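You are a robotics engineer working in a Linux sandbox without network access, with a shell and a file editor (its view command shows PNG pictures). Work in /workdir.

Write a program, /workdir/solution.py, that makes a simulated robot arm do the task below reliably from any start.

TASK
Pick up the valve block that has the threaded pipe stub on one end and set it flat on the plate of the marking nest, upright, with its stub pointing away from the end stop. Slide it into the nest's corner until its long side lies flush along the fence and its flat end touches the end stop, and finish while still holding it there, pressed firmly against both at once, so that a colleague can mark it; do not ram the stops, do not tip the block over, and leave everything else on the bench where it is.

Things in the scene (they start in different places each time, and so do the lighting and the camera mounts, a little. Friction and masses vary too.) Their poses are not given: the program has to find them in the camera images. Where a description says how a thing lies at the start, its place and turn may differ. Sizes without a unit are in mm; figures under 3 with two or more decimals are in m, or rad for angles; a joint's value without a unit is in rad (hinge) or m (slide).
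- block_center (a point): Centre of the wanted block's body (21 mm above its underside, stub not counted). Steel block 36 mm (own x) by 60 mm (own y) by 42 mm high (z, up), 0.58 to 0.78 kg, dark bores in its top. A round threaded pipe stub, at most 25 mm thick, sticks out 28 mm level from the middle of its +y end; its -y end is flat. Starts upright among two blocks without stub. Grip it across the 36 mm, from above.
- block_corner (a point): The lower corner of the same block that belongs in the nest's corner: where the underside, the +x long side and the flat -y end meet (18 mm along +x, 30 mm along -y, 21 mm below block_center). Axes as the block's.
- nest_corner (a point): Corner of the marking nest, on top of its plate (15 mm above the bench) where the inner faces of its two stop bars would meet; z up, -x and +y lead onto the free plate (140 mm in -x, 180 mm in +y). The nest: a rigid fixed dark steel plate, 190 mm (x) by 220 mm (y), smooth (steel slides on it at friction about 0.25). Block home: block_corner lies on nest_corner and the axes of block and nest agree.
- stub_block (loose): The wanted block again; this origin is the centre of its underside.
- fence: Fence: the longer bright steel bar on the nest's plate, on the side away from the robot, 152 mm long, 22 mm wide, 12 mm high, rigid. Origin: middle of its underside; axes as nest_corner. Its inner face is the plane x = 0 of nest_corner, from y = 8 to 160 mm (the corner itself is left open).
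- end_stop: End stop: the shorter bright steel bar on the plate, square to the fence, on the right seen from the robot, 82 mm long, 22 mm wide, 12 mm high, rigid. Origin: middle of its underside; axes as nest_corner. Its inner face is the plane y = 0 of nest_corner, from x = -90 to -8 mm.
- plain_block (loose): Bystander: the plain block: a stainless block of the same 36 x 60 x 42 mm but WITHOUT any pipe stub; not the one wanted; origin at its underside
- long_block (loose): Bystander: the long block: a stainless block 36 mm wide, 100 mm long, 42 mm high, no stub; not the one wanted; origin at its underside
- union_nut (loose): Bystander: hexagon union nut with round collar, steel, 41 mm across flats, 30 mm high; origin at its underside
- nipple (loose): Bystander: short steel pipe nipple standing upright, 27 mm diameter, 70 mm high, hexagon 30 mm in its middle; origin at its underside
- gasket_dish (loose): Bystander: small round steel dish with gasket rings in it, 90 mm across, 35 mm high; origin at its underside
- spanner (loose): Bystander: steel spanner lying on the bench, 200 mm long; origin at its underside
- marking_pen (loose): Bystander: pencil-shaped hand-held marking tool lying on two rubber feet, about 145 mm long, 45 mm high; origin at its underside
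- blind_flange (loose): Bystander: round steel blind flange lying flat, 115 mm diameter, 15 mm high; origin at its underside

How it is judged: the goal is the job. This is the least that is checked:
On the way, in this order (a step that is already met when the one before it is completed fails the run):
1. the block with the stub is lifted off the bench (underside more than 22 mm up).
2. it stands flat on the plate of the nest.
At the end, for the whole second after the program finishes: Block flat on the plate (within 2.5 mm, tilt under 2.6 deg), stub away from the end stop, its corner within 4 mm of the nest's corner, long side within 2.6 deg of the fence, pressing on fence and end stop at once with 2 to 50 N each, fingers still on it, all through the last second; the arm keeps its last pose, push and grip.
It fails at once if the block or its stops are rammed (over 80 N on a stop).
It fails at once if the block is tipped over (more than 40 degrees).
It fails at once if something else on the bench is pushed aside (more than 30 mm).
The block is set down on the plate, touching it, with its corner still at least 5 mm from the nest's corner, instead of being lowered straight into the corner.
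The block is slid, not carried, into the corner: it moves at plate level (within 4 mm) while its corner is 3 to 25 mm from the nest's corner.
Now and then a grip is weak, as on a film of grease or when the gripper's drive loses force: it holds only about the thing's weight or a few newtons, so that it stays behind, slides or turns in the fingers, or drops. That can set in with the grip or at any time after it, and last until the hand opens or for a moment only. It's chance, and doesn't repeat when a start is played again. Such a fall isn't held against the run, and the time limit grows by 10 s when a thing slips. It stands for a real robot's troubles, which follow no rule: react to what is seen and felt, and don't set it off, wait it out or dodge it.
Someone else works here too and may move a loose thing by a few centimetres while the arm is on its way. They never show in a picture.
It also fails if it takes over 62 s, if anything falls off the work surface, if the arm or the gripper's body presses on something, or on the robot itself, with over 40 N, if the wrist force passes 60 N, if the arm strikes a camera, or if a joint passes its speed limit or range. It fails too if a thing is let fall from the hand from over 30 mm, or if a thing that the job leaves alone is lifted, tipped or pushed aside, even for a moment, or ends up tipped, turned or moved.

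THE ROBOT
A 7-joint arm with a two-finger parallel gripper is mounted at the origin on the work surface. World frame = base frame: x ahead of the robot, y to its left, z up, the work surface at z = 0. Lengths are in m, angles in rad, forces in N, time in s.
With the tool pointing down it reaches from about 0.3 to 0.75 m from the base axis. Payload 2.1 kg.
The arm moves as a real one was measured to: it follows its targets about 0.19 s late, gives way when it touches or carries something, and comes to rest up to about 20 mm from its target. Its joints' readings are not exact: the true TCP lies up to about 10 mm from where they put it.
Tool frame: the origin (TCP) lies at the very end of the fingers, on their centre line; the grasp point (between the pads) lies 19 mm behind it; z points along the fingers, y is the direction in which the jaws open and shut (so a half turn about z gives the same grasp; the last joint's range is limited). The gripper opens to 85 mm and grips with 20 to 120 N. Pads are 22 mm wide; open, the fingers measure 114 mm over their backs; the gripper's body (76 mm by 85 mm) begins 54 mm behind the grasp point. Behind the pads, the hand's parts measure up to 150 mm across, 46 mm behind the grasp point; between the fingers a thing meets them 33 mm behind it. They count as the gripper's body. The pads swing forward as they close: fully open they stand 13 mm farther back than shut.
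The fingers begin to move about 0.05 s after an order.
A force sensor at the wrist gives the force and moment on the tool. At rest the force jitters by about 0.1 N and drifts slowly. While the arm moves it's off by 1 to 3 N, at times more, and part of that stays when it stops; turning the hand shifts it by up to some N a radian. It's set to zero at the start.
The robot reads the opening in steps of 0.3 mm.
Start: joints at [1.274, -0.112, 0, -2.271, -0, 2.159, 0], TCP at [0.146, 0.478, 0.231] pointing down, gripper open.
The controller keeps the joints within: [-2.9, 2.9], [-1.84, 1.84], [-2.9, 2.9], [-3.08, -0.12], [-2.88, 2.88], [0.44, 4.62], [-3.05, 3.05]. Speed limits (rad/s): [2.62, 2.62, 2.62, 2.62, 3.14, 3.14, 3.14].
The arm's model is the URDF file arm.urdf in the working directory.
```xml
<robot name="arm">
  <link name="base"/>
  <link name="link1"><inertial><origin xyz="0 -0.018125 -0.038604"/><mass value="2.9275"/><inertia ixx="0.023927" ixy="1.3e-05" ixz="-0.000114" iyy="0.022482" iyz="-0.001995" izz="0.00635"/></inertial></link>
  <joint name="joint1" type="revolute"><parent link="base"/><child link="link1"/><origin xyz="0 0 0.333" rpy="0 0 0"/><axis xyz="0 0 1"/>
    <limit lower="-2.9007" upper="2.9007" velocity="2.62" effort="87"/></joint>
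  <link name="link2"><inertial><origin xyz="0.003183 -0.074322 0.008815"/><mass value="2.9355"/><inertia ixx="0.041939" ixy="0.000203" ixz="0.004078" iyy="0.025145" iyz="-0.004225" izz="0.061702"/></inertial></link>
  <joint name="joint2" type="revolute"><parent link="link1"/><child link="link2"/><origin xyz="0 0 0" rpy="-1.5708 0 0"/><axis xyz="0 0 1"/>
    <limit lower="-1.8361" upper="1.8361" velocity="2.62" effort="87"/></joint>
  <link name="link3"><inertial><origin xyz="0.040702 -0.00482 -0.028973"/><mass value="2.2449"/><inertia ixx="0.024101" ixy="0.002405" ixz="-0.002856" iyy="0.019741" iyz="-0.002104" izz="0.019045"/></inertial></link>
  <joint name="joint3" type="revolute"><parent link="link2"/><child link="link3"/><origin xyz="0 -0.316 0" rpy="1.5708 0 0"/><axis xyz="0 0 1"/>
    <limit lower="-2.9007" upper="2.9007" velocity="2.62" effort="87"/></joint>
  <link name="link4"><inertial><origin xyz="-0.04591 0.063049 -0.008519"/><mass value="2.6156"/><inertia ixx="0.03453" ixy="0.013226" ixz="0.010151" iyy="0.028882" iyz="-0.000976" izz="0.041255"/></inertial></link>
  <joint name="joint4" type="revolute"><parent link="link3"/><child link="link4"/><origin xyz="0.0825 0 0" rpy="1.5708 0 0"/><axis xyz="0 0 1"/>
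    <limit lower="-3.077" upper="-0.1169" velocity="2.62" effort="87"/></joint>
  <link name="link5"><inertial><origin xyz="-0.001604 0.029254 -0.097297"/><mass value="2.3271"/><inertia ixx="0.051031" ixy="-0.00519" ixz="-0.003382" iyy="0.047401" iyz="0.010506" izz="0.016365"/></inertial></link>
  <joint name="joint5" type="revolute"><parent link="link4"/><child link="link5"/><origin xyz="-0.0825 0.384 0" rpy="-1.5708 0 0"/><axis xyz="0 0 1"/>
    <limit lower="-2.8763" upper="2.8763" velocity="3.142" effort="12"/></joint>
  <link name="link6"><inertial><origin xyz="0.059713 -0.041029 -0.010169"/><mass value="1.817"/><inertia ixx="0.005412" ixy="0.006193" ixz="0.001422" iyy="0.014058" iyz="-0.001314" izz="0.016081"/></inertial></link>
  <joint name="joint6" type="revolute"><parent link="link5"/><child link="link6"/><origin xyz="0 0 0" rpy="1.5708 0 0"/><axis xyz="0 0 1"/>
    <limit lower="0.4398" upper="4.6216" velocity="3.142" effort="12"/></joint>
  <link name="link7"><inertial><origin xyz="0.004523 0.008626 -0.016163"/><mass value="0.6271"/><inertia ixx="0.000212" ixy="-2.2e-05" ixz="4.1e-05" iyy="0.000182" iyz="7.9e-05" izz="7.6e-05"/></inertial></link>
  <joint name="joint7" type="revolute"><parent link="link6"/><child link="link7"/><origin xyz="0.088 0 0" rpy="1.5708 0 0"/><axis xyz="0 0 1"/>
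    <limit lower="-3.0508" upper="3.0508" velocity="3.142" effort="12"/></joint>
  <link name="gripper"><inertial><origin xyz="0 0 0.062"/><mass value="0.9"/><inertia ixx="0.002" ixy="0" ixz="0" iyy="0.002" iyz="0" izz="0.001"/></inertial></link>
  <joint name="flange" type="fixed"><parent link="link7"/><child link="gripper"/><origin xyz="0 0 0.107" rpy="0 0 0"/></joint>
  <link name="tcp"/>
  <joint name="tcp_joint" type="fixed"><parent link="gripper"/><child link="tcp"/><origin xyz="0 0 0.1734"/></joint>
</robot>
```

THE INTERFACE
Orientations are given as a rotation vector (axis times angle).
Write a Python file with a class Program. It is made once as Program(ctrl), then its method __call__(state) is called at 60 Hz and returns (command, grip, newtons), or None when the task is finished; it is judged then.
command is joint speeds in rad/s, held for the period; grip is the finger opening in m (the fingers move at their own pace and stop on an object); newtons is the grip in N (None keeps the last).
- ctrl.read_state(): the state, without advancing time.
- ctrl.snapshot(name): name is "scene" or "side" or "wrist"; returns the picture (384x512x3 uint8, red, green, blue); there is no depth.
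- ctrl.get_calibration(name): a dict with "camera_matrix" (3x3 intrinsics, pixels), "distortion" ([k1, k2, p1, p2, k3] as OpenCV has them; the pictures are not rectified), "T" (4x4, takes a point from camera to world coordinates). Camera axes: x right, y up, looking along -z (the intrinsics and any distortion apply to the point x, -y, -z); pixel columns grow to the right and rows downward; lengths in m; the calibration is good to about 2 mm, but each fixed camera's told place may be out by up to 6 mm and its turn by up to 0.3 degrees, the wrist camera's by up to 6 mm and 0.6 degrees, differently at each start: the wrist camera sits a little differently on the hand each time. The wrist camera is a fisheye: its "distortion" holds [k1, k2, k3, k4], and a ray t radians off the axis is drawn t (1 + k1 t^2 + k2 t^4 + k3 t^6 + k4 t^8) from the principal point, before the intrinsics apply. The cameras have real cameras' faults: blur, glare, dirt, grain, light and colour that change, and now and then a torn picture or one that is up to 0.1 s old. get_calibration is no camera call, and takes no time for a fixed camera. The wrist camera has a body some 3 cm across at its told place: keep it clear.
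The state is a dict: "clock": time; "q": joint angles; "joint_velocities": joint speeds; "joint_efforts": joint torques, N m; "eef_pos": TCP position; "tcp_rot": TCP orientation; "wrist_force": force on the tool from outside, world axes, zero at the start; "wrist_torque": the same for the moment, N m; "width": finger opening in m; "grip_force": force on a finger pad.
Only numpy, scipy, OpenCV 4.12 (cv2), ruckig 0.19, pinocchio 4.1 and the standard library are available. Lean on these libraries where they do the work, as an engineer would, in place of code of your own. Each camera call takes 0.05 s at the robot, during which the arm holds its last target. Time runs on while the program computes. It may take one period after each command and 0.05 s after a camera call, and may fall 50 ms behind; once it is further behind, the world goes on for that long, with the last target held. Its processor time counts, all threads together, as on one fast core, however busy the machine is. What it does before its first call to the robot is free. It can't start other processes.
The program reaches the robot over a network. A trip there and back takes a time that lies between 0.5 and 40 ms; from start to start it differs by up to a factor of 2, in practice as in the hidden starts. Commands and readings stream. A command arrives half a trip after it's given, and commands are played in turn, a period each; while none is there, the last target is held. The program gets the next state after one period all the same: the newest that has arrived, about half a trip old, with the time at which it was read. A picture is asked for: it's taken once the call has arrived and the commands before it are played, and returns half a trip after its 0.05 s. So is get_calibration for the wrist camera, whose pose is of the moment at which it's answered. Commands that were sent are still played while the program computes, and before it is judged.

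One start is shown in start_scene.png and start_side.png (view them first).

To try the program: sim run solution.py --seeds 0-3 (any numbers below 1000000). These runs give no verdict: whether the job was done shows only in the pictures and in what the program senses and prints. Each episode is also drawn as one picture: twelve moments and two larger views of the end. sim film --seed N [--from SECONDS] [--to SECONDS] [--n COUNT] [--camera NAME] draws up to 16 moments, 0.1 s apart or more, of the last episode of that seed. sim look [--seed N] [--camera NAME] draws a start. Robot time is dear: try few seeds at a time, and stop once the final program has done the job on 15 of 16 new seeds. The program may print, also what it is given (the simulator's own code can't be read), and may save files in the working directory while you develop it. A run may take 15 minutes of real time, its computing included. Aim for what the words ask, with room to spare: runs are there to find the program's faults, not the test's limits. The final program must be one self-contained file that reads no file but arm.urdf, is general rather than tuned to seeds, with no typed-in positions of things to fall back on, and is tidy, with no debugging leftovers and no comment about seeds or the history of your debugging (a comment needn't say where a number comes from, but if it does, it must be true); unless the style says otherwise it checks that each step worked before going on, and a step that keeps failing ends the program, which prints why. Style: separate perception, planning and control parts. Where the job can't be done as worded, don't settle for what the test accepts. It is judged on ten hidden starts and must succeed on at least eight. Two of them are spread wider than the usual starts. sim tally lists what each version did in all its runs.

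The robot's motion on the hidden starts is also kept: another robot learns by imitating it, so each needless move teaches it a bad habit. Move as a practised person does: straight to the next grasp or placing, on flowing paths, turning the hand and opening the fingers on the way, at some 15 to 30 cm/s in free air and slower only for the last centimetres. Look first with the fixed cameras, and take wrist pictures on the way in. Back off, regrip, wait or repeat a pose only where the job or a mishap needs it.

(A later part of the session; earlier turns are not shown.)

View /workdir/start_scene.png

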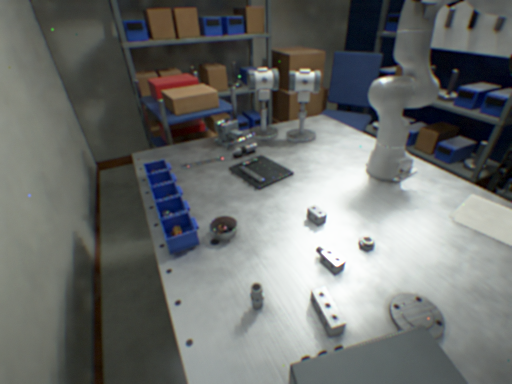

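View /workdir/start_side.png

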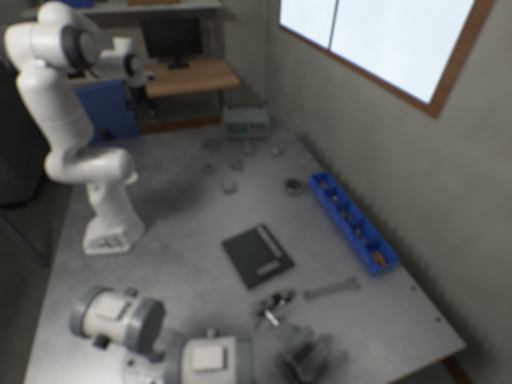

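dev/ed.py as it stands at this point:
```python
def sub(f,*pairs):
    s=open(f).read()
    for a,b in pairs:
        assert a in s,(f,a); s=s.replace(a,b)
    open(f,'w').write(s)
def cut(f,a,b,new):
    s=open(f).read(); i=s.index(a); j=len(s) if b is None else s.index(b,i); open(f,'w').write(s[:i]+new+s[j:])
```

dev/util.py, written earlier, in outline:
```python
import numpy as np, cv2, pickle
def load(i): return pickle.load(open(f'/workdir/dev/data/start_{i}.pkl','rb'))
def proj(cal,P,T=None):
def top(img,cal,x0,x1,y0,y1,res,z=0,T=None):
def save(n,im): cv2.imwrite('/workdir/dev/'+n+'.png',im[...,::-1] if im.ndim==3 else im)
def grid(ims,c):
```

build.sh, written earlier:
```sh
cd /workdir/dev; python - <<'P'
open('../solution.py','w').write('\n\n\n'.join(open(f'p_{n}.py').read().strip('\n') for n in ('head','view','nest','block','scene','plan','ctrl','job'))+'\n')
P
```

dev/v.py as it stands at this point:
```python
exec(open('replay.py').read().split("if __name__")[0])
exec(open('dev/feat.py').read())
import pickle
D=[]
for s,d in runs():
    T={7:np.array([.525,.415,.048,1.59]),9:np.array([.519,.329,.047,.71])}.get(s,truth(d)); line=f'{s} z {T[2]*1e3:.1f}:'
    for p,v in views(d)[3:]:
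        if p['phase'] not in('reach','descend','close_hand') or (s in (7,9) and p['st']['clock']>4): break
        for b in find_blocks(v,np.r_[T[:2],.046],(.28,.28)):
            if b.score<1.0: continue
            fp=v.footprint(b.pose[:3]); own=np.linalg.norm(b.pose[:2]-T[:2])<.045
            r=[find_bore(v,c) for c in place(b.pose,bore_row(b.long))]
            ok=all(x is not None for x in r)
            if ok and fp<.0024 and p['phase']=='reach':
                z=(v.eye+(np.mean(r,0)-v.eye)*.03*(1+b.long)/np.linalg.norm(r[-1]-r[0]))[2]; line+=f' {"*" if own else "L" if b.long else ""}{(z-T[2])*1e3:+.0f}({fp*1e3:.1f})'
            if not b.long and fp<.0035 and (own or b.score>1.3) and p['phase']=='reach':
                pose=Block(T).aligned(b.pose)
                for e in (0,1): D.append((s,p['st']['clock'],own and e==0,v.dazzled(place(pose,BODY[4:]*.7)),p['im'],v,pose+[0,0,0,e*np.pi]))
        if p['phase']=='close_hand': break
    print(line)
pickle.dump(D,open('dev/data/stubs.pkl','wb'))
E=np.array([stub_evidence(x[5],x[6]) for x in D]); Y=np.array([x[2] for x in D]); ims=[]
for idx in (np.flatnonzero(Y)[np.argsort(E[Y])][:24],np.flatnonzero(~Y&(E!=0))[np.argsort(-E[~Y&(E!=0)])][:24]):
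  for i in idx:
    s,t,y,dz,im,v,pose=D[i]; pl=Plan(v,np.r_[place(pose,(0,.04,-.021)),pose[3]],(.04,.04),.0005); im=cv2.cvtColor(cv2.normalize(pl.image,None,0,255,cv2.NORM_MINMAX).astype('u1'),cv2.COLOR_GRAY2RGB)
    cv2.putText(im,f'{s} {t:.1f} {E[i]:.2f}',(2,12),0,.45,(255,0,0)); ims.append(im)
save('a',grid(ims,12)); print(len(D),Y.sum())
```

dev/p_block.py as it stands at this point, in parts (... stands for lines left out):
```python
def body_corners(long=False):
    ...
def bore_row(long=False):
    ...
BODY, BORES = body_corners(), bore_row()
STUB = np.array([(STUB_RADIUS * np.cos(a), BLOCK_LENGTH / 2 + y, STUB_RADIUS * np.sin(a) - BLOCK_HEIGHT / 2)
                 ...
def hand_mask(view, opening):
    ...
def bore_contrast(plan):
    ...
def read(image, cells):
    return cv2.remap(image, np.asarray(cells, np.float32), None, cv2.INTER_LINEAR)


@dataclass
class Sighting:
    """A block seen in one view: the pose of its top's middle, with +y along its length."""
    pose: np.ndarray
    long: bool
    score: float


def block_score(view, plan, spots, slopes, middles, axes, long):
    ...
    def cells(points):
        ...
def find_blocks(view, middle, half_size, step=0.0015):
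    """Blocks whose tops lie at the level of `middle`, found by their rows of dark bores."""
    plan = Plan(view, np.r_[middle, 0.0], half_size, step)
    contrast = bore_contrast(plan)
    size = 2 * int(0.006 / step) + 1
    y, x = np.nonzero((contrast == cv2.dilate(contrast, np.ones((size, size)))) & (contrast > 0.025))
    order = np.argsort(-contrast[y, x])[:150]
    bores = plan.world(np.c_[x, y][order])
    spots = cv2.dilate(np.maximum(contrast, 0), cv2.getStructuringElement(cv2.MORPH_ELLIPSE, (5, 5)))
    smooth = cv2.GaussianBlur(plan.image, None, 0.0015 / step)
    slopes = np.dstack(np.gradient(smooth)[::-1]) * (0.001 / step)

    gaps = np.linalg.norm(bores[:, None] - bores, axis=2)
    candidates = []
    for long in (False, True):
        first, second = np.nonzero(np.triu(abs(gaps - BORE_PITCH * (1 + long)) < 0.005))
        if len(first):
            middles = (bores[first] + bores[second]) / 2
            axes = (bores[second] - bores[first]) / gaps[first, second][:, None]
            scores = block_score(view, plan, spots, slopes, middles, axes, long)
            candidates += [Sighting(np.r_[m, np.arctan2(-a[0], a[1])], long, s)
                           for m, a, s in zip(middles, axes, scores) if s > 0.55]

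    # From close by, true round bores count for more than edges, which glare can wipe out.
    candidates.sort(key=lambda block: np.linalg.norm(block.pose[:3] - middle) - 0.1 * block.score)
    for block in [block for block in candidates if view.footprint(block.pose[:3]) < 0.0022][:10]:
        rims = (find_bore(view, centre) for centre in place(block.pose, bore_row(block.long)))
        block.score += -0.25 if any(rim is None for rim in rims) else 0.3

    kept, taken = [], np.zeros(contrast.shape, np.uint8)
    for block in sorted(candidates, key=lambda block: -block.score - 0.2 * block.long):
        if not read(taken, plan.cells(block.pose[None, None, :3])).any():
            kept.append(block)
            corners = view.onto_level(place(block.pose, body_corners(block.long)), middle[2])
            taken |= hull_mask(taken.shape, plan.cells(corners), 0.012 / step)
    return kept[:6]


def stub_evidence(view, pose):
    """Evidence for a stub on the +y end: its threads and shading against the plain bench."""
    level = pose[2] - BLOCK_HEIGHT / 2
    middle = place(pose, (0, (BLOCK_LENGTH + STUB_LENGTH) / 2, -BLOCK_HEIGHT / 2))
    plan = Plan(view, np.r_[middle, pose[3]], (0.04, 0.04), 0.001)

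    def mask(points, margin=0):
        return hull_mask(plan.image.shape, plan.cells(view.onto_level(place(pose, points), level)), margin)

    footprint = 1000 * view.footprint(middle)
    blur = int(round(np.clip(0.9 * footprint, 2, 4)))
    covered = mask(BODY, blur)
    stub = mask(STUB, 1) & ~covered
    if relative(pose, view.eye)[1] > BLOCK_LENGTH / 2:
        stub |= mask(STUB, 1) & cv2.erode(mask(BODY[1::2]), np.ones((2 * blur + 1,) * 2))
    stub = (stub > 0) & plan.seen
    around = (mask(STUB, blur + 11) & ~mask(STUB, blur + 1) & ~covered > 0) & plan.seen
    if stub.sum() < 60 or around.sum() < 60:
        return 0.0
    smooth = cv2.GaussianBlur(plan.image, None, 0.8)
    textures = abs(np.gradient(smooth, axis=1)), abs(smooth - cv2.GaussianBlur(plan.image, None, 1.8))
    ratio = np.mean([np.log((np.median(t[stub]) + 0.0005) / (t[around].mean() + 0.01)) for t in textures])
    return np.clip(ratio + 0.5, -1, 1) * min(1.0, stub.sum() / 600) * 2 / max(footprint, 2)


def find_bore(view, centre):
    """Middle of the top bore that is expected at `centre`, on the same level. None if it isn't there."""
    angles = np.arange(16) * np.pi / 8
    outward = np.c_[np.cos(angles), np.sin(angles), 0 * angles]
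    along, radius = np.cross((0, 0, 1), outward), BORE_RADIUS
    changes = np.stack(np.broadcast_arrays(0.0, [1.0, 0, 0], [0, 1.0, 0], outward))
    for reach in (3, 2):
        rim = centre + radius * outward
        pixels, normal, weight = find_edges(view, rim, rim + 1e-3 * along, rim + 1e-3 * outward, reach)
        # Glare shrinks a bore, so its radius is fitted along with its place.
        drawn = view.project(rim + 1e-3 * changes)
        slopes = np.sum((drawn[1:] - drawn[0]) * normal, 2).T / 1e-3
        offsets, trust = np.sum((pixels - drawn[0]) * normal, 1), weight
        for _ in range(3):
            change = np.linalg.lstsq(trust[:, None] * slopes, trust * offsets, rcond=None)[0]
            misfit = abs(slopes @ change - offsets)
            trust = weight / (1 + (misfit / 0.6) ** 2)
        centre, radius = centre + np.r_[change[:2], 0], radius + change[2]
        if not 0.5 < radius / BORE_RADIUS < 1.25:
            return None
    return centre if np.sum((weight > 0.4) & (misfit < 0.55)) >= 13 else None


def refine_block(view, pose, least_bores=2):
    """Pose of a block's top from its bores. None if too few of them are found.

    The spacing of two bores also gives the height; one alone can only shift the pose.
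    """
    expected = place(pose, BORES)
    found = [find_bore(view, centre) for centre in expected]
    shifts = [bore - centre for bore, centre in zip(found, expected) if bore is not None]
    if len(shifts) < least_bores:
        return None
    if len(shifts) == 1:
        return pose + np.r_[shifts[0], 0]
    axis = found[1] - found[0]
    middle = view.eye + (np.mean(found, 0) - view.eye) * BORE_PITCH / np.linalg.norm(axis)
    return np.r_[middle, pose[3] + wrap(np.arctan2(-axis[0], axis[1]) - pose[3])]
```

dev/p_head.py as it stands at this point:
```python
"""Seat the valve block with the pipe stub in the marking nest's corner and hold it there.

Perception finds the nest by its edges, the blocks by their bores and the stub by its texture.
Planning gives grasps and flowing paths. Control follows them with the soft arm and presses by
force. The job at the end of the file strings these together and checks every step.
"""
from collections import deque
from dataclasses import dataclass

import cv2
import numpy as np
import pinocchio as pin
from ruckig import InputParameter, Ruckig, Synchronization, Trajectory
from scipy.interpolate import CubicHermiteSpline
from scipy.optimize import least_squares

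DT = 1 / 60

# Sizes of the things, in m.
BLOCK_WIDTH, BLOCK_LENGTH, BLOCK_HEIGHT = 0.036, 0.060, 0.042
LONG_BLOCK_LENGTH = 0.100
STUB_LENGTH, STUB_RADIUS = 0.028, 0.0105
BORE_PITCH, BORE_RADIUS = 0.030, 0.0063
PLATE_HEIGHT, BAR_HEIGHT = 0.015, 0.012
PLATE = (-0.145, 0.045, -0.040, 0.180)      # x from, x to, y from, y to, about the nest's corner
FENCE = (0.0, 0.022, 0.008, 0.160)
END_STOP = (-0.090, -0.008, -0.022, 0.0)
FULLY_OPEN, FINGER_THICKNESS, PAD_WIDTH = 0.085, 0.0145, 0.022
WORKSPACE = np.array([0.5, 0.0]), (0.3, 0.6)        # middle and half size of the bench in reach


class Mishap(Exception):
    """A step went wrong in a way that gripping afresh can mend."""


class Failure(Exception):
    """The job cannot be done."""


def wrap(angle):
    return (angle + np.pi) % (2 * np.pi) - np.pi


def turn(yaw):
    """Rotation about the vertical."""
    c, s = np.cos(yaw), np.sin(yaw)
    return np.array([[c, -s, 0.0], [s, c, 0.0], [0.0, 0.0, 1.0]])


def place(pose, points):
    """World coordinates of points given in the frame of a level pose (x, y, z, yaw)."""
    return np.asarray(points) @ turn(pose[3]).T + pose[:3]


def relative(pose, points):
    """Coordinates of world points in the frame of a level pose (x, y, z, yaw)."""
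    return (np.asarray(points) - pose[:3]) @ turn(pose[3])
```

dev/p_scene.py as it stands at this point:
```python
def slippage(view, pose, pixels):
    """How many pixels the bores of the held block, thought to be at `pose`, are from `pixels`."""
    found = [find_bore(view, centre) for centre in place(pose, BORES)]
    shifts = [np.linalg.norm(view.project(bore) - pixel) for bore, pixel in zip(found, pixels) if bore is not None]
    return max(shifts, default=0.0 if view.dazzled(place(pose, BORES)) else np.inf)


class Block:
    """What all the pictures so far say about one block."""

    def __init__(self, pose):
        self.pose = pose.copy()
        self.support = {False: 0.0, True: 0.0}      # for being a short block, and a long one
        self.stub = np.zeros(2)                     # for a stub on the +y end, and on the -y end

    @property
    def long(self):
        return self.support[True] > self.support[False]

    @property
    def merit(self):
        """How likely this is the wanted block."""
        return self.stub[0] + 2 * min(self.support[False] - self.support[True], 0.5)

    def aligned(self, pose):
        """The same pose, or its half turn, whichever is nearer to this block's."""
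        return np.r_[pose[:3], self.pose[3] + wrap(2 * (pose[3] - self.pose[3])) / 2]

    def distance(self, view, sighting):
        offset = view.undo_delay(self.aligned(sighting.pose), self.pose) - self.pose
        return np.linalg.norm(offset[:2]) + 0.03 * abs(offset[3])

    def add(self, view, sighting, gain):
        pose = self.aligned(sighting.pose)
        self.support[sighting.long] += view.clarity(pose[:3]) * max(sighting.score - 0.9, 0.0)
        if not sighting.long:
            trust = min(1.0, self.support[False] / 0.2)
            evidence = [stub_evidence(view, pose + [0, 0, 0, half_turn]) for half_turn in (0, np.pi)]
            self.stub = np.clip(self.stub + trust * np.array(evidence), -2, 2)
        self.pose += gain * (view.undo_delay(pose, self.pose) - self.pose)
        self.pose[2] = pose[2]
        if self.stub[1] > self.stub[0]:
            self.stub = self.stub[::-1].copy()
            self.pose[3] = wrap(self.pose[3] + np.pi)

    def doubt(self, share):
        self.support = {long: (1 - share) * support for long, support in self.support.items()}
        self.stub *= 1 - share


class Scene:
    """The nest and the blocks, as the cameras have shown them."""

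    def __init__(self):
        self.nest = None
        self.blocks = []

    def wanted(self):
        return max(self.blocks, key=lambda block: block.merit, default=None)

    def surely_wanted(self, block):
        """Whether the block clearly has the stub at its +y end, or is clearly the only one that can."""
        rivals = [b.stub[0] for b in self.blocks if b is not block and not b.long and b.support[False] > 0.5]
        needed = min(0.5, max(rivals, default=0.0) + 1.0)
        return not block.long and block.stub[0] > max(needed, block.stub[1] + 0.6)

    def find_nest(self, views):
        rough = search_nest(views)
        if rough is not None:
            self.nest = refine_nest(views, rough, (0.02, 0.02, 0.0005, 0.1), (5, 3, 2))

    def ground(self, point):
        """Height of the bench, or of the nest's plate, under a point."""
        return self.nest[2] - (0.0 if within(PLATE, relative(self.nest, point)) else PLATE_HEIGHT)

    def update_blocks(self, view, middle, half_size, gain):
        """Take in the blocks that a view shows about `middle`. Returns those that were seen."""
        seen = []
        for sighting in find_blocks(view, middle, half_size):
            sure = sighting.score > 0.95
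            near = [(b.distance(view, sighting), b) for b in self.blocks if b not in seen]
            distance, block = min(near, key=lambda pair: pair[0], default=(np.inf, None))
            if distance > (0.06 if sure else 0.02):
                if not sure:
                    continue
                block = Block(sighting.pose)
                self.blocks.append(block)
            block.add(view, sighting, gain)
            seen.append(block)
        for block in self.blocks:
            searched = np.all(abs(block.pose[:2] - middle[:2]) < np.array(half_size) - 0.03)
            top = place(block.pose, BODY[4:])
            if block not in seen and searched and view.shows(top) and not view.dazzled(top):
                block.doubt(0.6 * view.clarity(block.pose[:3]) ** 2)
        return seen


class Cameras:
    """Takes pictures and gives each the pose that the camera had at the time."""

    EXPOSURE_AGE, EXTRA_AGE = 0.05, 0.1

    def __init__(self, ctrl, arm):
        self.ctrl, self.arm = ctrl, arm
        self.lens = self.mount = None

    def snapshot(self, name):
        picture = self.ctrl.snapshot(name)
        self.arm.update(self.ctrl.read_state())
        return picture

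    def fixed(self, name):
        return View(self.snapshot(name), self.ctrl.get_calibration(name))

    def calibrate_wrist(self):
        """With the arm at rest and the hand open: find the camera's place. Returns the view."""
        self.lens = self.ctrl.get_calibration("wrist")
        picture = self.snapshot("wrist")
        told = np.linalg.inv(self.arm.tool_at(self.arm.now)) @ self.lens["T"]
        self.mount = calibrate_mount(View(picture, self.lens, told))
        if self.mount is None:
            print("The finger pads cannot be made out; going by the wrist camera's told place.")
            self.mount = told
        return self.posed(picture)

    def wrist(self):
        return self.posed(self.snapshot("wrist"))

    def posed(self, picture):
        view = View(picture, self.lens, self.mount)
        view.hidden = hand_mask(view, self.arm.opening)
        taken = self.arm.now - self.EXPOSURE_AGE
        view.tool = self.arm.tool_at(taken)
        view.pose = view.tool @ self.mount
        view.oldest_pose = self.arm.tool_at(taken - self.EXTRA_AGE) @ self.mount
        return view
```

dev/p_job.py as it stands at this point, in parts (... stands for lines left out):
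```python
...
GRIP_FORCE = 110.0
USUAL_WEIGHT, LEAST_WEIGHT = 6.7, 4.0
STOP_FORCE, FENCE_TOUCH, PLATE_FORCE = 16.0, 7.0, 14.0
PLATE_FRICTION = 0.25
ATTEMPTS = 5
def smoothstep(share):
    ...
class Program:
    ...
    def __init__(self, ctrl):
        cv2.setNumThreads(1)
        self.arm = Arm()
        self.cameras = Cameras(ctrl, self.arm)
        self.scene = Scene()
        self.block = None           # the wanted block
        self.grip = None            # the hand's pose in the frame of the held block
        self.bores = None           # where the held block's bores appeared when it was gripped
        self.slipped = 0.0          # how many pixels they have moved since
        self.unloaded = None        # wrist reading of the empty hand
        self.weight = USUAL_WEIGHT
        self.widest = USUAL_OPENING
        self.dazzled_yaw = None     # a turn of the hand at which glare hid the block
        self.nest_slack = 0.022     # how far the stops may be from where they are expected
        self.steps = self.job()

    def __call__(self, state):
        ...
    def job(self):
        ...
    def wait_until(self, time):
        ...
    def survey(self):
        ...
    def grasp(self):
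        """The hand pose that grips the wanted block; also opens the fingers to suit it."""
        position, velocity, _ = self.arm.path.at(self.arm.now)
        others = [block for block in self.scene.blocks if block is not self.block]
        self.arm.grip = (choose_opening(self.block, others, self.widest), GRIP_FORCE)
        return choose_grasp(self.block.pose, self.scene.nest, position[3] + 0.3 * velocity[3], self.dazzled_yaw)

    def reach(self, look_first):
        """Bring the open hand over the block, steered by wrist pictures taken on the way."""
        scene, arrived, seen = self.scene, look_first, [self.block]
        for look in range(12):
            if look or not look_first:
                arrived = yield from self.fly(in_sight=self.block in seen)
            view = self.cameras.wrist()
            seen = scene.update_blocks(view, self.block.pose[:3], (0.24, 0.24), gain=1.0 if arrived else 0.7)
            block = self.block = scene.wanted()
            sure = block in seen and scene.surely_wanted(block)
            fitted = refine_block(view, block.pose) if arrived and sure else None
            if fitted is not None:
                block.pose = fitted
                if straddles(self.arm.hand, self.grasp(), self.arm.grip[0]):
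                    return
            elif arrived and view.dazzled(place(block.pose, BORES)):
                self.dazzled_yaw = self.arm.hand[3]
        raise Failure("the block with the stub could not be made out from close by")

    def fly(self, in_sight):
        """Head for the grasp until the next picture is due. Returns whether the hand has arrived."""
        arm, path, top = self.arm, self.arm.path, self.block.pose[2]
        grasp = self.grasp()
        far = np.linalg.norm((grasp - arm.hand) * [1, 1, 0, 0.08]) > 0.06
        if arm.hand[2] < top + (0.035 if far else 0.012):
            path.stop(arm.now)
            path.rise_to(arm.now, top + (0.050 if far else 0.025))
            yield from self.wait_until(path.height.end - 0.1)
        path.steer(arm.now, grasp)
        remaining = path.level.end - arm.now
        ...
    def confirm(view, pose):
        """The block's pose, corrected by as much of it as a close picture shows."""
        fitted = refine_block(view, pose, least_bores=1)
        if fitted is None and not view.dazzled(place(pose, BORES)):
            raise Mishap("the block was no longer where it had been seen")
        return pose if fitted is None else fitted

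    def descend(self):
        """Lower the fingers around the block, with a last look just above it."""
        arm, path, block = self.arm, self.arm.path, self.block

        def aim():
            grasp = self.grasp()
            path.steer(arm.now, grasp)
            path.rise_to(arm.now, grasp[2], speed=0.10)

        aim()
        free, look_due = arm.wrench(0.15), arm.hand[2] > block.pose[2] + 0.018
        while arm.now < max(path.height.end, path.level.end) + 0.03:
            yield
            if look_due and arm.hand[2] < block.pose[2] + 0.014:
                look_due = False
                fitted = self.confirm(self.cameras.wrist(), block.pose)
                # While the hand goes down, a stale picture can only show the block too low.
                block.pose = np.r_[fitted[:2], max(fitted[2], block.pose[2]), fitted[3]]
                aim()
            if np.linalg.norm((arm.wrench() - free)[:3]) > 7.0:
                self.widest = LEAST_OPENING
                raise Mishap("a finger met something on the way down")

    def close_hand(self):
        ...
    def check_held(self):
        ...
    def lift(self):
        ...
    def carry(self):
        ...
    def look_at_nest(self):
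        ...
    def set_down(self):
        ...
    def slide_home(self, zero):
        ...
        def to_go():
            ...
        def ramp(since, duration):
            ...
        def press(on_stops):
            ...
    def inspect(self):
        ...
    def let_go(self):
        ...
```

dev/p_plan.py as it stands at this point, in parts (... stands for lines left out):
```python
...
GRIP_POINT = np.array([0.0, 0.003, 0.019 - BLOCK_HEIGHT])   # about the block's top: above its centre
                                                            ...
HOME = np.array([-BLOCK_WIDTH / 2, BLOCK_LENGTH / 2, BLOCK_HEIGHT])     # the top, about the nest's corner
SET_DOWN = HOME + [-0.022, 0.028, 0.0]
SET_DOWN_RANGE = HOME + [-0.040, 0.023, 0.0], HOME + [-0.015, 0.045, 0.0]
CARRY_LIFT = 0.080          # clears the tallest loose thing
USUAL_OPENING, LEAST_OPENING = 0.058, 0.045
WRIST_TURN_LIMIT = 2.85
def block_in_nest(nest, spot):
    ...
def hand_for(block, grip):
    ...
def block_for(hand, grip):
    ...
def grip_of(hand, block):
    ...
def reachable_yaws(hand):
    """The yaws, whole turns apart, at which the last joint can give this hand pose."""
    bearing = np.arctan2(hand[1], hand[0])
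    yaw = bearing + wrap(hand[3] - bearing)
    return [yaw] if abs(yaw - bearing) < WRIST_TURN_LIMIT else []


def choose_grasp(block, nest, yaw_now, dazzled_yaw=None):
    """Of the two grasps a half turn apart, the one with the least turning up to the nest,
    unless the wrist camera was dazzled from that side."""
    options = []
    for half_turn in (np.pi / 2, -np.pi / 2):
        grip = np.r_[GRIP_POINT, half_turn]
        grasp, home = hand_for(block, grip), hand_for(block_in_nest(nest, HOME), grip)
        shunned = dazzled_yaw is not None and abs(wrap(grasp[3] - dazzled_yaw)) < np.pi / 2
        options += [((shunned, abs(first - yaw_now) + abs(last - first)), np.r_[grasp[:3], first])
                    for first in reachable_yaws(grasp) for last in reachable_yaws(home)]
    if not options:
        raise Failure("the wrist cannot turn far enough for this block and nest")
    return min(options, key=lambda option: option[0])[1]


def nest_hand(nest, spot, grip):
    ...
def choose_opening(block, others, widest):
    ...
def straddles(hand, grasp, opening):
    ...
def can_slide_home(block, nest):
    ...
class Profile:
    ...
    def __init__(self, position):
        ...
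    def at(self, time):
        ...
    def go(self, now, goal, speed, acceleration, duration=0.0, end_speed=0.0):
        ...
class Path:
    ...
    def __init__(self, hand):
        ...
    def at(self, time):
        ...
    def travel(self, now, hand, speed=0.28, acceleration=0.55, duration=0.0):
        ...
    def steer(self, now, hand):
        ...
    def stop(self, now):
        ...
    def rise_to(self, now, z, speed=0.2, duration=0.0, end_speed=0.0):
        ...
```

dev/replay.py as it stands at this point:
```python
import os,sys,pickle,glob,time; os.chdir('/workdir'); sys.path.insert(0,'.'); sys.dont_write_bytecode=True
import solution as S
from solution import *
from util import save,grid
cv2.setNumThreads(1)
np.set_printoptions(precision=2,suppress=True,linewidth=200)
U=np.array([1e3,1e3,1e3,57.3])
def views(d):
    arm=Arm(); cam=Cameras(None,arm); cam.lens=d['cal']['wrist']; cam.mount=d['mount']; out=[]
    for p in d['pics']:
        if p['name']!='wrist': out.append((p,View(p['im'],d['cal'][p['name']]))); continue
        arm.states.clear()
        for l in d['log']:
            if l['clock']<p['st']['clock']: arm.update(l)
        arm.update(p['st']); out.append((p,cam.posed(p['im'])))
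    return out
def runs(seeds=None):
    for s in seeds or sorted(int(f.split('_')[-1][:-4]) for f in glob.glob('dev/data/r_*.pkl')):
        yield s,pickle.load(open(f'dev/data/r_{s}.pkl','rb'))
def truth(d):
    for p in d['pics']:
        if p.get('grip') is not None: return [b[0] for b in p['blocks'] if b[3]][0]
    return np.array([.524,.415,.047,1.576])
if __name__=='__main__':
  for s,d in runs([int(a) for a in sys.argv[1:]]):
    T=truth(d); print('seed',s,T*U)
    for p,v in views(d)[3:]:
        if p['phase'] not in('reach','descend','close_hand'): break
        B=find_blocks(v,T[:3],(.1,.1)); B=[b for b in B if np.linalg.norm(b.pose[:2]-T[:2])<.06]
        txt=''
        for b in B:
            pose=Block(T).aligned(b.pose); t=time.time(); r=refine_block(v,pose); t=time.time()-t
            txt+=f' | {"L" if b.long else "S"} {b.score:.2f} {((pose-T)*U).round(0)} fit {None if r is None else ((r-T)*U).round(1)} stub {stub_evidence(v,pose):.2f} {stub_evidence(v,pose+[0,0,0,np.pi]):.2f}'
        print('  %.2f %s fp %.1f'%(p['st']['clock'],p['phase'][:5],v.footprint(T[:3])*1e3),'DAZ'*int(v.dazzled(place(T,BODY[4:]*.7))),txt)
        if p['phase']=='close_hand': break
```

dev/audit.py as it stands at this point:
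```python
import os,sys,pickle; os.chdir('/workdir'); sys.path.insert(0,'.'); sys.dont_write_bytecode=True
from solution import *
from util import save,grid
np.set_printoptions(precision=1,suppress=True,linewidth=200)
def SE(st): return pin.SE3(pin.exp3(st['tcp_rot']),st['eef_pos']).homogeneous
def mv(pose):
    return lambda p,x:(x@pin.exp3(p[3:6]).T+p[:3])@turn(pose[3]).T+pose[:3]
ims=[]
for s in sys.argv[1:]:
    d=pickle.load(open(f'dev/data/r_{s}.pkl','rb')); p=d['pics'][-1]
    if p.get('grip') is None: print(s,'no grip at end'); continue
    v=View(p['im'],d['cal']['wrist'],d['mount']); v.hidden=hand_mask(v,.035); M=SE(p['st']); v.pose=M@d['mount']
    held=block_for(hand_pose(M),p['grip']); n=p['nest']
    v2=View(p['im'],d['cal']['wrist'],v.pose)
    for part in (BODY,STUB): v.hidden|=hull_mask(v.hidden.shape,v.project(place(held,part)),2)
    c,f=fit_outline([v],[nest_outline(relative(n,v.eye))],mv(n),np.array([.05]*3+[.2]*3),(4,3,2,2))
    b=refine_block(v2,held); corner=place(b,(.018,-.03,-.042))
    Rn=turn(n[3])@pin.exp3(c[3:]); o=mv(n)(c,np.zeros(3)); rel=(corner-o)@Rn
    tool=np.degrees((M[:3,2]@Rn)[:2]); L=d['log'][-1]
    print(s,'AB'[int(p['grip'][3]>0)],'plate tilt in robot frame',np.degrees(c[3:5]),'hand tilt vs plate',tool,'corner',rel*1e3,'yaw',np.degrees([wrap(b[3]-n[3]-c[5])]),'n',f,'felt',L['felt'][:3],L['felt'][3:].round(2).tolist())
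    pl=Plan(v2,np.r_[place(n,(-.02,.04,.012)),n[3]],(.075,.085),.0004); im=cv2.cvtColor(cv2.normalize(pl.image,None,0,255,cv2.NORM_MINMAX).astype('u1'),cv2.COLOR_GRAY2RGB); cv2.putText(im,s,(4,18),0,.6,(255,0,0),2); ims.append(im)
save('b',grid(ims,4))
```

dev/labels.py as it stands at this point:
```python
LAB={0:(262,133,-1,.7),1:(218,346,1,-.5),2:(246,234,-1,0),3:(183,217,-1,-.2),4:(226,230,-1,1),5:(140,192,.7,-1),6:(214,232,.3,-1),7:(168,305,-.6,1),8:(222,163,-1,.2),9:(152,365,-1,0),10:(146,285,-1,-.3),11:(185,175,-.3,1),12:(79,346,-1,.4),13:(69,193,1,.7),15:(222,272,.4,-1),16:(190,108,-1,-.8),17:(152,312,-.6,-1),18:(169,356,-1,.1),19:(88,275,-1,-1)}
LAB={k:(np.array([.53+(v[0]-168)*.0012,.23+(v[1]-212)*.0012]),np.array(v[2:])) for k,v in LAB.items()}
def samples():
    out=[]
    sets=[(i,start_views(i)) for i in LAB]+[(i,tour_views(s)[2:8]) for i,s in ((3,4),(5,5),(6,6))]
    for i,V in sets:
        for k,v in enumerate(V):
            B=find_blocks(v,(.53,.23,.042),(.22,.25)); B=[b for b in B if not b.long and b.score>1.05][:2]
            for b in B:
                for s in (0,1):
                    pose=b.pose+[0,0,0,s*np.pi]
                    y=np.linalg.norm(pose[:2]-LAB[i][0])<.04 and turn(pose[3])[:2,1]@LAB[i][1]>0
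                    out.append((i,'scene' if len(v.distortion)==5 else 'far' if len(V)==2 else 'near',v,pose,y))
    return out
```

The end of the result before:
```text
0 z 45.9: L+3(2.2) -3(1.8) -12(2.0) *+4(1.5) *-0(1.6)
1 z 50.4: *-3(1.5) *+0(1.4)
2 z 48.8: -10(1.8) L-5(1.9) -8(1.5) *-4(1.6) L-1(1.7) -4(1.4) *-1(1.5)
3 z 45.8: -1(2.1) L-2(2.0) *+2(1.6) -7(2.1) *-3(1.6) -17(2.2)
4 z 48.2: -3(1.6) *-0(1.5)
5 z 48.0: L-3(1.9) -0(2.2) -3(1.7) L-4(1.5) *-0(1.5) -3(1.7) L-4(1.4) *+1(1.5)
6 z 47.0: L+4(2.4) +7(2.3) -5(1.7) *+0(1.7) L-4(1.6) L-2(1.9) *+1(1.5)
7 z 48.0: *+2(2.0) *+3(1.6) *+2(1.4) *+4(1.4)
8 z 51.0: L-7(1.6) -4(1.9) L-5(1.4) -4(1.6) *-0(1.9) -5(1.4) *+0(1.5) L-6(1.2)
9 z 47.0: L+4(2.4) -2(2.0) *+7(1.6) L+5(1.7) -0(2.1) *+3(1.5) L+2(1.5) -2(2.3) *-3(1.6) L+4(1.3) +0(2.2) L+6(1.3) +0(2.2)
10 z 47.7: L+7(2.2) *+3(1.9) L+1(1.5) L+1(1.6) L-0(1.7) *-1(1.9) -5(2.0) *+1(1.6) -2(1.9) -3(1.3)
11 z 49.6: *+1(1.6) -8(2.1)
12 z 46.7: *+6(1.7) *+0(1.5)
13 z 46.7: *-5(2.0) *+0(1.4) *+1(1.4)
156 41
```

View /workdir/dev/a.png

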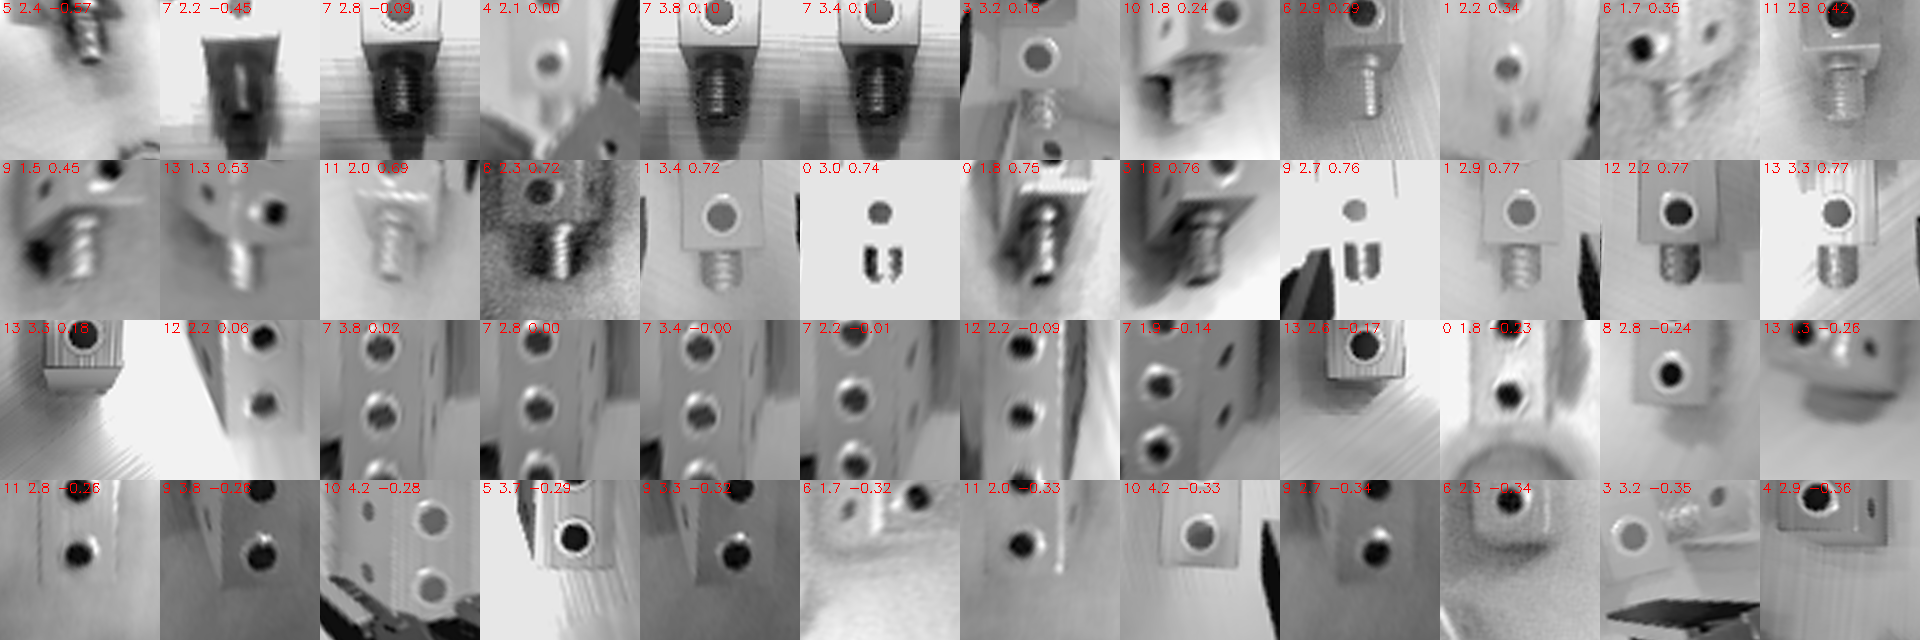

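```bash
cd /workdir/dev; cat > v.py <<'E'
exec(open('replay.py').read().split("if __name__")[0])
D=pickle.load(open('dev/data/stubs.pkl','rb'))
def parts(view,pose):
    level=pose[2]-.021; middle=place(pose,(0,.044,-.021)); plan=Plan(view,np.r_[middle,pose[3]],(.04,.04),.001)
    mask=lambda P,m=0:hull_mask(plan.image.shape,plan.cells(view.onto_level(place(pose,P),level)),m)
    fp=1000*view.footprint(middle); blur=int(round(np.clip(.9*fp,2,4))); cov=mask(BODY,blur); stub=mask(STUB,1)&~cov
    if relative(pose,view.eye)[1]>.03: stub|=mask(STUB,1)&cv2.erode(mask(BODY[1::2]),np.ones((2*blur+1,)*2))
    stub=(stub>0)&plan.seen; ar=(mask(STUB,blur+11)&~mask(STUB,blur+1)&~cov>0)&plan.seen
    return plan.image,stub,ar,fp
R=[]
for s,t,y,dz,im,v,pose in D:
    if (s,round(t,1)) in((5,2.4),) or (not y and find_bore(v,place(pose,(0,.045,0))) is not None) or (not y and find_bore(v,place(pose,(0,-.045,0))) is not None) or (s==7 and not y and pose[1]<.2 and pose[0]<.55) or (s==12 and not y and t<2.3): continue
    I,st,ar,fp=parts(v,pose)
    if st.sum()<250 or ar.sum()<60: continue
    G=lambda a,b=None:cv2.GaussianBlur(I,(0,0),a,sigmaY=b or a)
    T=dict(gx=abs(np.gradient(G(.8),axis=1)),lap=abs(G(.8)-G(1.8)),hp=abs(G(.5)-G(1.2)),xx=abs(G(.8,2)-G(3,2)),gx2=abs(np.gradient(G(.8,2.5),axis=1)))
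    R.append((y,{k:(np.percentile(e[st],[50,70]),np.median(e[ar]),e[ar].mean(),np.percentile(e[ar],25)) for k,e in T.items()},s,t))
Y=np.array([r[0] for r in R]); out=[]
F={}
for k in R[0][1]:
  for q in (0,1):
    for a in (1,2,3):
      for eps in (.002,.005,.01,.03):
        F[k,q,a,eps]=np.array([np.log((r[1][k][0][q]+.0005)/(r[1][k][a]+eps)) for r in R])
def sc(x): 
    p,n=np.sort(x[Y]),np.sort(x[~Y])[::-1]; return (p[:4].mean()-n[:4].mean())/(np.median(p)-np.median(n)),p[:5],n[:5],np.median(p),np.median(n)
for k in F:
    for k2 in F:
        if k<=k2 and k[1:]==k2[1:]: out.append((sc((F[k]+F[k2])/2),k,k2[0]))
out.sort(key=lambda o:-o[0][0])
for o in out[:10]+[o for o in out if o[1]==('gx',0,2,.01) and o[2]=='lap']: print(o[1:],round(o[0][0],2),*[np.round(x,2) for x in o[0][1:]])
print(len(Y),Y.sum())
E
OMP_NUM_THREADS=1 python v.py
```

```text
(('lap', 0, 2, 0.03), 'xx') 0.2 [-1.23 -0.87 -0.75 -0.75 -0.69] [-0.87 -1.3  -1.56 -1.59 -1.6 ] -0.07 -2.26
(('xx', 0, 2, 0.03), 'xx') 0.2 [-1.04 -0.73 -0.73 -0.64 -0.61] [-0.69 -1.25 -1.5  -1.66 -1.68] 0.13 -2.35
(('lap', 0, 2, 0.01), 'xx') 0.16 [-0.7  -0.33 -0.31 -0.16 -0.14] [-0.56 -0.71 -0.76 -0.81 -0.81] 0.68 -1.4
(('xx', 1, 2, 0.03), 'xx') 0.15 [-0.57 -0.33 -0.24 -0.17 -0.16] [-0.34 -0.63 -0.86 -1.02 -1.08] 0.56 -1.95
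(('hp', 0, 2, 0.03), 'xx') 0.15 [-1.45 -0.98 -0.91 -0.84 -0.81] [-0.86 -1.46 -1.51 -1.67 -1.72] -0.23 -2.38
(('lap', 1, 2, 0.03), 'xx') 0.14 [-0.77 -0.41 -0.34 -0.28 -0.27] [-0.43 -0.76 -0.84 -1.03 -1.05] 0.37 -1.83
(('gx', 0, 2, 0.03), 'xx') 0.14 [-1.28 -0.97 -0.8  -0.77 -0.76] [-0.98 -1.19 -1.39 -1.59 -1.63] 0.04 -2.3
(('xx', 0, 2, 0.01), 'xx') 0.14 [-0.61 -0.3  -0.26 -0.17 -0.08] [-0.4  -0.51 -0.83 -0.84 -0.92] 0.78 -1.49
(('xx', 0, 1, 0.03), 'xx') 0.14 [-0.94 -0.66 -0.59 -0.53 -0.49] [-0.25 -1.09 -1.33 -1.45 -1.46] 0.27 -2.32
(('hp', 0, 2, 0.01), 'xx') 0.13 [-0.87 -0.42 -0.26 -0.24 -0.19] [-0.5  -0.76 -0.8  -0.81 -0.9 ] 0.55 -1.5
(('gx', 0, 2, 0.01), 'lap') 0.04 [-0.95 -0.59 -0.4  -0.39 -0.24] [-0.32 -0.67 -0.82 -0.83 -0.84] 0.57 -1.36
133 39
```

```bash
cd /workdir/dev; python - <<'E'
from ed import *
cut('p_block.py','    smooth = cv2.GaussianBlur(plan.image, None, 0.8)','def find_bore(','''    shading = abs(cv2.GaussianBlur(plan.image, None, 0.8, sigmaY=2) - cv2.GaussianBlur(plan.image, None, 3, sigmaY=2))
    ratio = np.log((np.median(shading[stub]) + 0.0005) / (shading[around].mean() + 0.03))
    return np.clip(0.8 * (ratio + 1.15), -1, 1) * min(1.0, stub.sum() / 600) * 2 / max(footprint, 2)


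''')
sub('p_block.py',("its threads and shading against the plain bench","a round tube's shading against the plain bench"),
('''    score: float
''','''    score: float
    height: float = None        # of the top, where the bores were sharp enough to give it
'''))
cut('p_block.py','    for block in [block for block in candidates if view.footprint','    kept, taken','''    for block in [block for block in candidates if view.footprint(block.pose[:3]) < 0.002][:10]:
        found = list(takewhile(lambda bore: bore is not None,
                               (find_bore(view, centre) for centre in place(block.pose, bore_row(block.long)))))
        if len(found) == 2 + block.long:
            block.score, block.height = block.score + 0.3, middle_of_bores(view, found)[2]

''')
cut('p_block.py','def refine_block(',None,'''def middle_of_bores(view, bores):
    """Middle of a row of bores found on some level, moved to the level that their spacing gives."""
    scale = BORE_PITCH * (len(bores) - 1) / np.linalg.norm(bores[-1] - bores[0])
    return view.eye + (np.mean(bores, 0) - view.eye) * scale


def search_bore(view, centre):
    """Like `find_bore`, for a bore that may be up to 12 mm from `centre`."""
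    plan = Plan(view, np.r_[centre, 0.0], (0.028, 0.028), 0.001)
    near = np.zeros(plan.image.shape, np.uint8)
    cv2.circle(near, tuple(int(cell) for cell in plan.middle), 12, 1, cv2.FILLED)
    return find_bore(view, plan.world(cv2.minMaxLoc(bore_contrast(plan), near)[3]))


def glare_hides(view, centre):
    """Whether the top around a bore's place is white, so that the bore may not show."""
    return view.dazzled(centre + 0.009 * np.array([(1, 1, 0), (1, -1, 0), (-1, 1, 0), (-1, -1, 0), (0, 0, 0)]))


def refine_block(view, pose):
    """Pose of a block's top from its bores, and how many of them were seen.

    Two bores give the whole pose, height included. One can only shift it. The pose is None if a
    bore is missing for which glare is no excuse.
    """
    expected = place(pose, BORES)
    found = [search_bore(view, centre) for centre in expected]
    shifts = [bore - centre for bore, centre in zip(found, expected) if bore is not None]
    if len(shifts) == 2:
        axis = found[1] - found[0]
        if abs(np.linalg.norm(axis) - BORE_PITCH) > 0.005:
            return None, 0
        return np.r_[middle_of_bores(view, found), pose[3] + wrap(np.arctan2(-axis[0], axis[1]) - pose[3])], 2
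    shift = shifts[0] if shifts else np.zeros(3)
    if all(glare_hides(view, centre + shift) for bore, centre in zip(found, expected) if bore is None):
        return pose + np.r_[shift, 0], len(shifts)
    return None, 0
''')
sub('p_head.py',("from dataclasses import dataclass\n","from dataclasses import dataclass\nfrom itertools import takewhile\n"))
sub('p_scene.py',("0.0 if view.dazzled(place(pose, BORES)) else np.inf","0.0 if any(glare_hides(view, centre) for centre in expected) else np.inf"),
("    found = [find_bore(view, centre) for centre in place(pose, BORES)]","    expected = place(pose, BORES)\n    found = [find_bore(view, centre) for centre in expected]"),
('''    @property
    def long(self):
        return self.support[True] > self.support[False]
''','''    @property
    def shortness(self):
        """Two bores of a long block can pass for a short one, so long sightings count double."""
        return self.support[False] - 2 * self.support[True]

    @property
    def long(self):
        return self.shortness < 0
'''),("min(self.support[False] - self.support[True], 0.5)","min(self.shortness, 0.5)"),
('''        """Whether the block clearly has the stub at its +y end, or is clearly the only one that can."""
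        rivals = [b.stub[0] for b in self.blocks if b is not block and not b.long and b.support[False] > 0.5]
        needed = min(0.5, max(rivals, default=0.0) + 1.0)
        return not block.long and block.stub[0] > max(needed, block.stub[1] + 0.6)''','''        """Whether the block's +y end looks clearly more like the stub than any other block end."""
        rivals = [other.stub[0] for other in self.blocks if other is not block and other.shortness > 0.5]
        return not block.long and block.stub[0] > max(max(rivals, default=-0.3), block.stub[1]) + 0.8'''),
("            block.add(view, sighting, gain)\n","            block.add(view, sighting, gain if sure else 0.3 * gain)\n            if sighting.height is not None:\n                self.heights.append(sighting.height)\n"),
("        self.blocks = []\n","        self.blocks = []\n        self.heights = []       # of block tops, by the arm's own reckoning\n"),
('''            top = place(block.pose, BODY[4:])
            if block not in seen and searched and view.shows(top) and not view.dazzled(top):''','''            bores = place(block.pose, BORES)
            if block not in seen and searched and view.shows(np.vstack([bores, place(block.pose, BODY[4:])])) \\
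                    and not any(glare_hides(view, bore) for bore in bores):'''),
('''    def ground(self''','''    def safe_top_height(self):
        """Height of block tops on the bench from earlier pictures, erring high so as to grip high."""
        return np.percentile(self.heights, 80) + 0.002 if self.heights else BLOCK_HEIGHT + 0.006

    def ground(self'''))
cut('p_job.py','    def reach(','    def fly(','''    def reach(self, look_first):
        """Bring the open hand over the block, steered by wrist pictures taken on the way."""
        scene, arrived, seen, vain_looks = self.scene, look_first, [self.block], 0
        for look in range(16):
            if look or not look_first:
                arrived = yield from self.fly(in_sight=self.block in seen)
            view, target = self.cameras.wrist(), self.block
            seen = scene.update_blocks(view, target.pose[:3], (0.24, 0.24), gain=1.0 if arrived else 0.7)
            block = self.block = scene.wanted()
            if not arrived or block is not target:
                continue
            fitted, bores = refine_block(view, block.pose)
            if bores == 1 and not look_first:
                fitted[:3] = view.onto_level(fitted[:3], scene.safe_top_height())
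            if bores and scene.surely_wanted(block):
                block.pose = fitted
                if straddles(self.arm.hand, self.grasp(), self.arm.grip[0]):
                    return
            else:
                vain_looks += 1
                if vain_looks % 3 == 0:
                    self.shunned_yaw = self.arm.hand[3]
        raise Failure("the block with the stub could not be made out from close by")

''')
cut('p_job.py','        fitted = refine_block(view, pose, least_bores=1)','    def descend(','''        fitted, _ = refine_block(view, pose)
        if fitted is None:
            raise Mishap("the block was no longer where it had been seen")
        return fitted

''')
sub('p_job.py',("self.dazzled_yaw = None     # a turn of the hand at which glare hid the block","self.shunned_yaw = None     # a turn of the hand from which the block could not be made out"),("self.dazzled_yaw)","self.shunned_yaw)"))
sub('p_plan.py',("dazzled_yaw","shunned_yaw"),("unless the wrist camera was dazzled from that side","unless the wrist camera could not make out the block from that side"))
sub('replay.py',("r=refine_block(v,pose)","r=refine_block(v,pose)[0]"))
sub('audit.py',("b=refine_block(v2,held)","b=refine_block(v2,held)[0]"))
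E
sh build.sh; cat > first.py <<'E'
exec(open('replay.py').read().split("if __name__")[0])
from util import load
exec(open('dev/labels.py').read().split('def samples')[0])
def SE(st): return pin.SE3(pin.exp3(st['tcp_rot']),st['eef_pos']).homogeneous
for i in range(20):
    d=load(i); cal=d['wrist_cal']; told=np.linalg.inv(SE(d['st']))@cal['T']; m=calibrate_mount(View(d['wrist'][0],cal,told))
    sc=Scene(); V=[View(d[n][0],d[n+'_cal']) for n in('scene','side')]; sc.find_nest(V)
    w=View(d['wrist'][0],cal,m); w.hidden=hand_mask(w,.085); w.pose=w.oldest_pose=SE(d['st'])@m
    mid=np.r_[WORKSPACE[0],.042]; sc.update_blocks(V[0],mid,WORKSPACE[1],1.); sc.update_blocks(w,mid,WORKSPACE[1],.15); b=sc.wanted()
    ok=i in LAB and bool(np.linalg.norm(b.pose[:2]-LAB[i][0])<.04 and turn(b.pose[3])[:2,1]@LAB[i][1]>0)
    print(i,ok,b.stub,np.sort([b.merit for b in sc.blocks])[::-1][:3],end=' | ' if i%2==0 else '\n')
E
cat > track.py <<'E'
exec(open('replay.py').read().split("if __name__")[0])
for s,d in runs([int(a) for a in sys.argv[1:]]):
    V=views(d); sc=Scene(); sc.find_nest([V[0][1],V[1][1]]); mid=np.r_[WORKSPACE[0],.042]
    sc.update_blocks(V[0][1],mid,WORKSPACE[1],1.); sc.update_blocks(V[2][1],mid,WORKSPACE[1],.15); b=sc.wanted(); T=truth(d); o=f'{s}: '
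    for p,v in V[3:8]:
        if p['phase']!='reach': break
        t=time.time(); sc.update_blocks(v,b.pose[:3],(.24,.24),.8); b=sc.wanted(); f,n=refine_block(v,b.pose); t=time.time()-t
        o+=f"[{np.linalg.norm(b.pose[:2]-T[:2])*1e3:.0f}mm {b.stub[0]:.1f}/{b.stub[1]:.1f} {'S' if sc.surely_wanted(b) else '-'} n{n} {t*1e3:.0f}ms] "
    print(o,'safe z err %.0f'%((sc.safe_top_height()-T[2])*1e3))
E
export OMP_NUM_THREADS=1; python first.py; python track.py
```

```text
0 True [ 0.06 -0.33] [1.06 0.56 0.2 ] | 1 True [ 0.38 -1.03] [1.38 0.57 0.06]
2 True [ 0.47 -0.61] [ 1.47  0.45 -2.15] | 3 True [ 0.34 -0.65] [ 1.34  0.17 -0.09]
4 True [ 0.78 -0.6 ] [1.78 0.65 0.18] | 5 True [-0.05 -0.84] [0.95 0.28 0.07]
6 True [ 0.15 -0.71] [1.15 0.44 0.21] | 7 True [ 0.4  -0.69] [1.4  0.53 0.18]
8 True [ 0.76 -0.5 ] [1.76 0.58 0.2 ] | 9 True [ 0.36 -0.66] [ 1.36  0.57 -2.43]
10 True [ 0.59 -0.19] [1.59 0.54 0.19] | 11 True [ 0.21 -0.22] [0.84 0.31 0.3 ]
12 True [ 0.67 -0.77] [1.67 0.77 0.22] | 13 True [ 0.72 -0.17] [1.72 0.54 0.19]
14 False [ 0.01 -0.53] [0.91 0.23 0.11] | 15 True [ 0.63 -0.77] [ 1.63  0.43 -0.12]
16 True [ 0.09 -0.37] [0.84 0.42 0.22] | 17 True [ 0.67 -1.  ] [1.67 0.47 0.18]
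18 True [ 0.78 -0.55] [1.78 0.44 0.07] | 19 True [ 0.26 -0.9 ] [1.26 0.49 0.22]
0: [4mm 0.8/-0.6 S n0 48ms] [6mm 1.8/-1.2 S n0 50ms] [1mm 2.0/-1.8 S n2 51ms]  safe z err 4
1: [4mm 0.4/-1.0 - n0 19ms] [289mm -0.4/-0.8 - n0 36ms] [298mm -0.7/-1.3 - n2 24ms] [13mm 0.4/-1.0 - n2 23ms]  safe z err -2
2: [20mm 0.8/-0.7 S n2 27ms] [20mm 0.8/-0.7 S n0 45ms] [3mm 1.8/-1.1 S n2 53ms] [4mm 2.0/-1.5 S n2 49ms]  safe z err 1
3: [25mm 1.3/-0.9 S n0 56ms] [20mm 2.0/-1.6 S n2 64ms] [4mm 2.0/-2.0 S n2 76ms]  safe z err 2
4: [15mm 0.0/-1.1 - n0 21ms] [11mm 0.0/-1.9 - n2 19ms] [7mm 0.8/-2.0 S n2 32ms]  safe z err 1
5: [12mm 0.7/-0.8 S n2 27ms] [12mm 0.7/-0.8 S n0 44ms] [5mm 1.7/-1.7 S n2 50ms] [4mm 2.0/-2.0 S n2 47ms]  safe z err 2
6: [7mm 0.5/-1.2 S n2 33ms] [7mm 1.4/-2.0 S n0 49ms] [2mm 1.7/-2.0 S n2 48ms]  safe z err 2
7: [13mm 0.4/-0.7 - n0 16ms] [13mm 0.4/-0.7 - n0 23ms] [13mm 0.4/-0.7 - n0 48ms] [1mm 0.7/-1.4 S n2 51ms] [2mm 1.2/-2.0 S n2 41ms]  safe z err 6
8: [13mm 1.2/-0.6 S n2 30ms] [13mm 1.2/-0.6 S n0 53ms] [8mm 2.0/-1.1 S n2 45ms] [6mm 2.0/-1.9 S n2 39ms]  safe z err 0
9: [75mm 0.8/-1.1 S n2 31ms] [82mm 1.8/-2.0 S n2 44ms] [85mm 2.0/-2.0 S n2 48ms] [87mm 2.0/-2.0 S n2 54ms] [87mm 2.0/-2.0 S n1 51ms]  safe z err 7
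10: [19mm 0.5/-0.8 S n2 19ms] [13mm 1.4/-1.6 S n2 29ms] [13mm 1.4/-1.6 S n0 28ms] [6mm 2.0/-1.9 S n2 30ms] [5mm 2.0/-2.0 S n2 30ms]  safe z err 3
11: [13mm 1.0/-0.4 S n2 21ms] [10mm 1.7/-0.4 S n0 22ms] [7mm 2.0/-0.7 S n2 31ms]  safe z err 4
12: [5mm 0.7/-0.8 S n0 23ms] [3mm 1.6/-1.7 S n2 32ms] [1mm 2.0/-2.0 S n2 38ms]  safe z err 8
13: [37mm 1.3/-0.8 S n2 19ms] [13mm 2.0/-1.8 S n0 33ms] [3mm 2.0/-2.0 S n2 34ms] [2mm 2.0/-2.0 S n2 36ms]  safe z err 2
```

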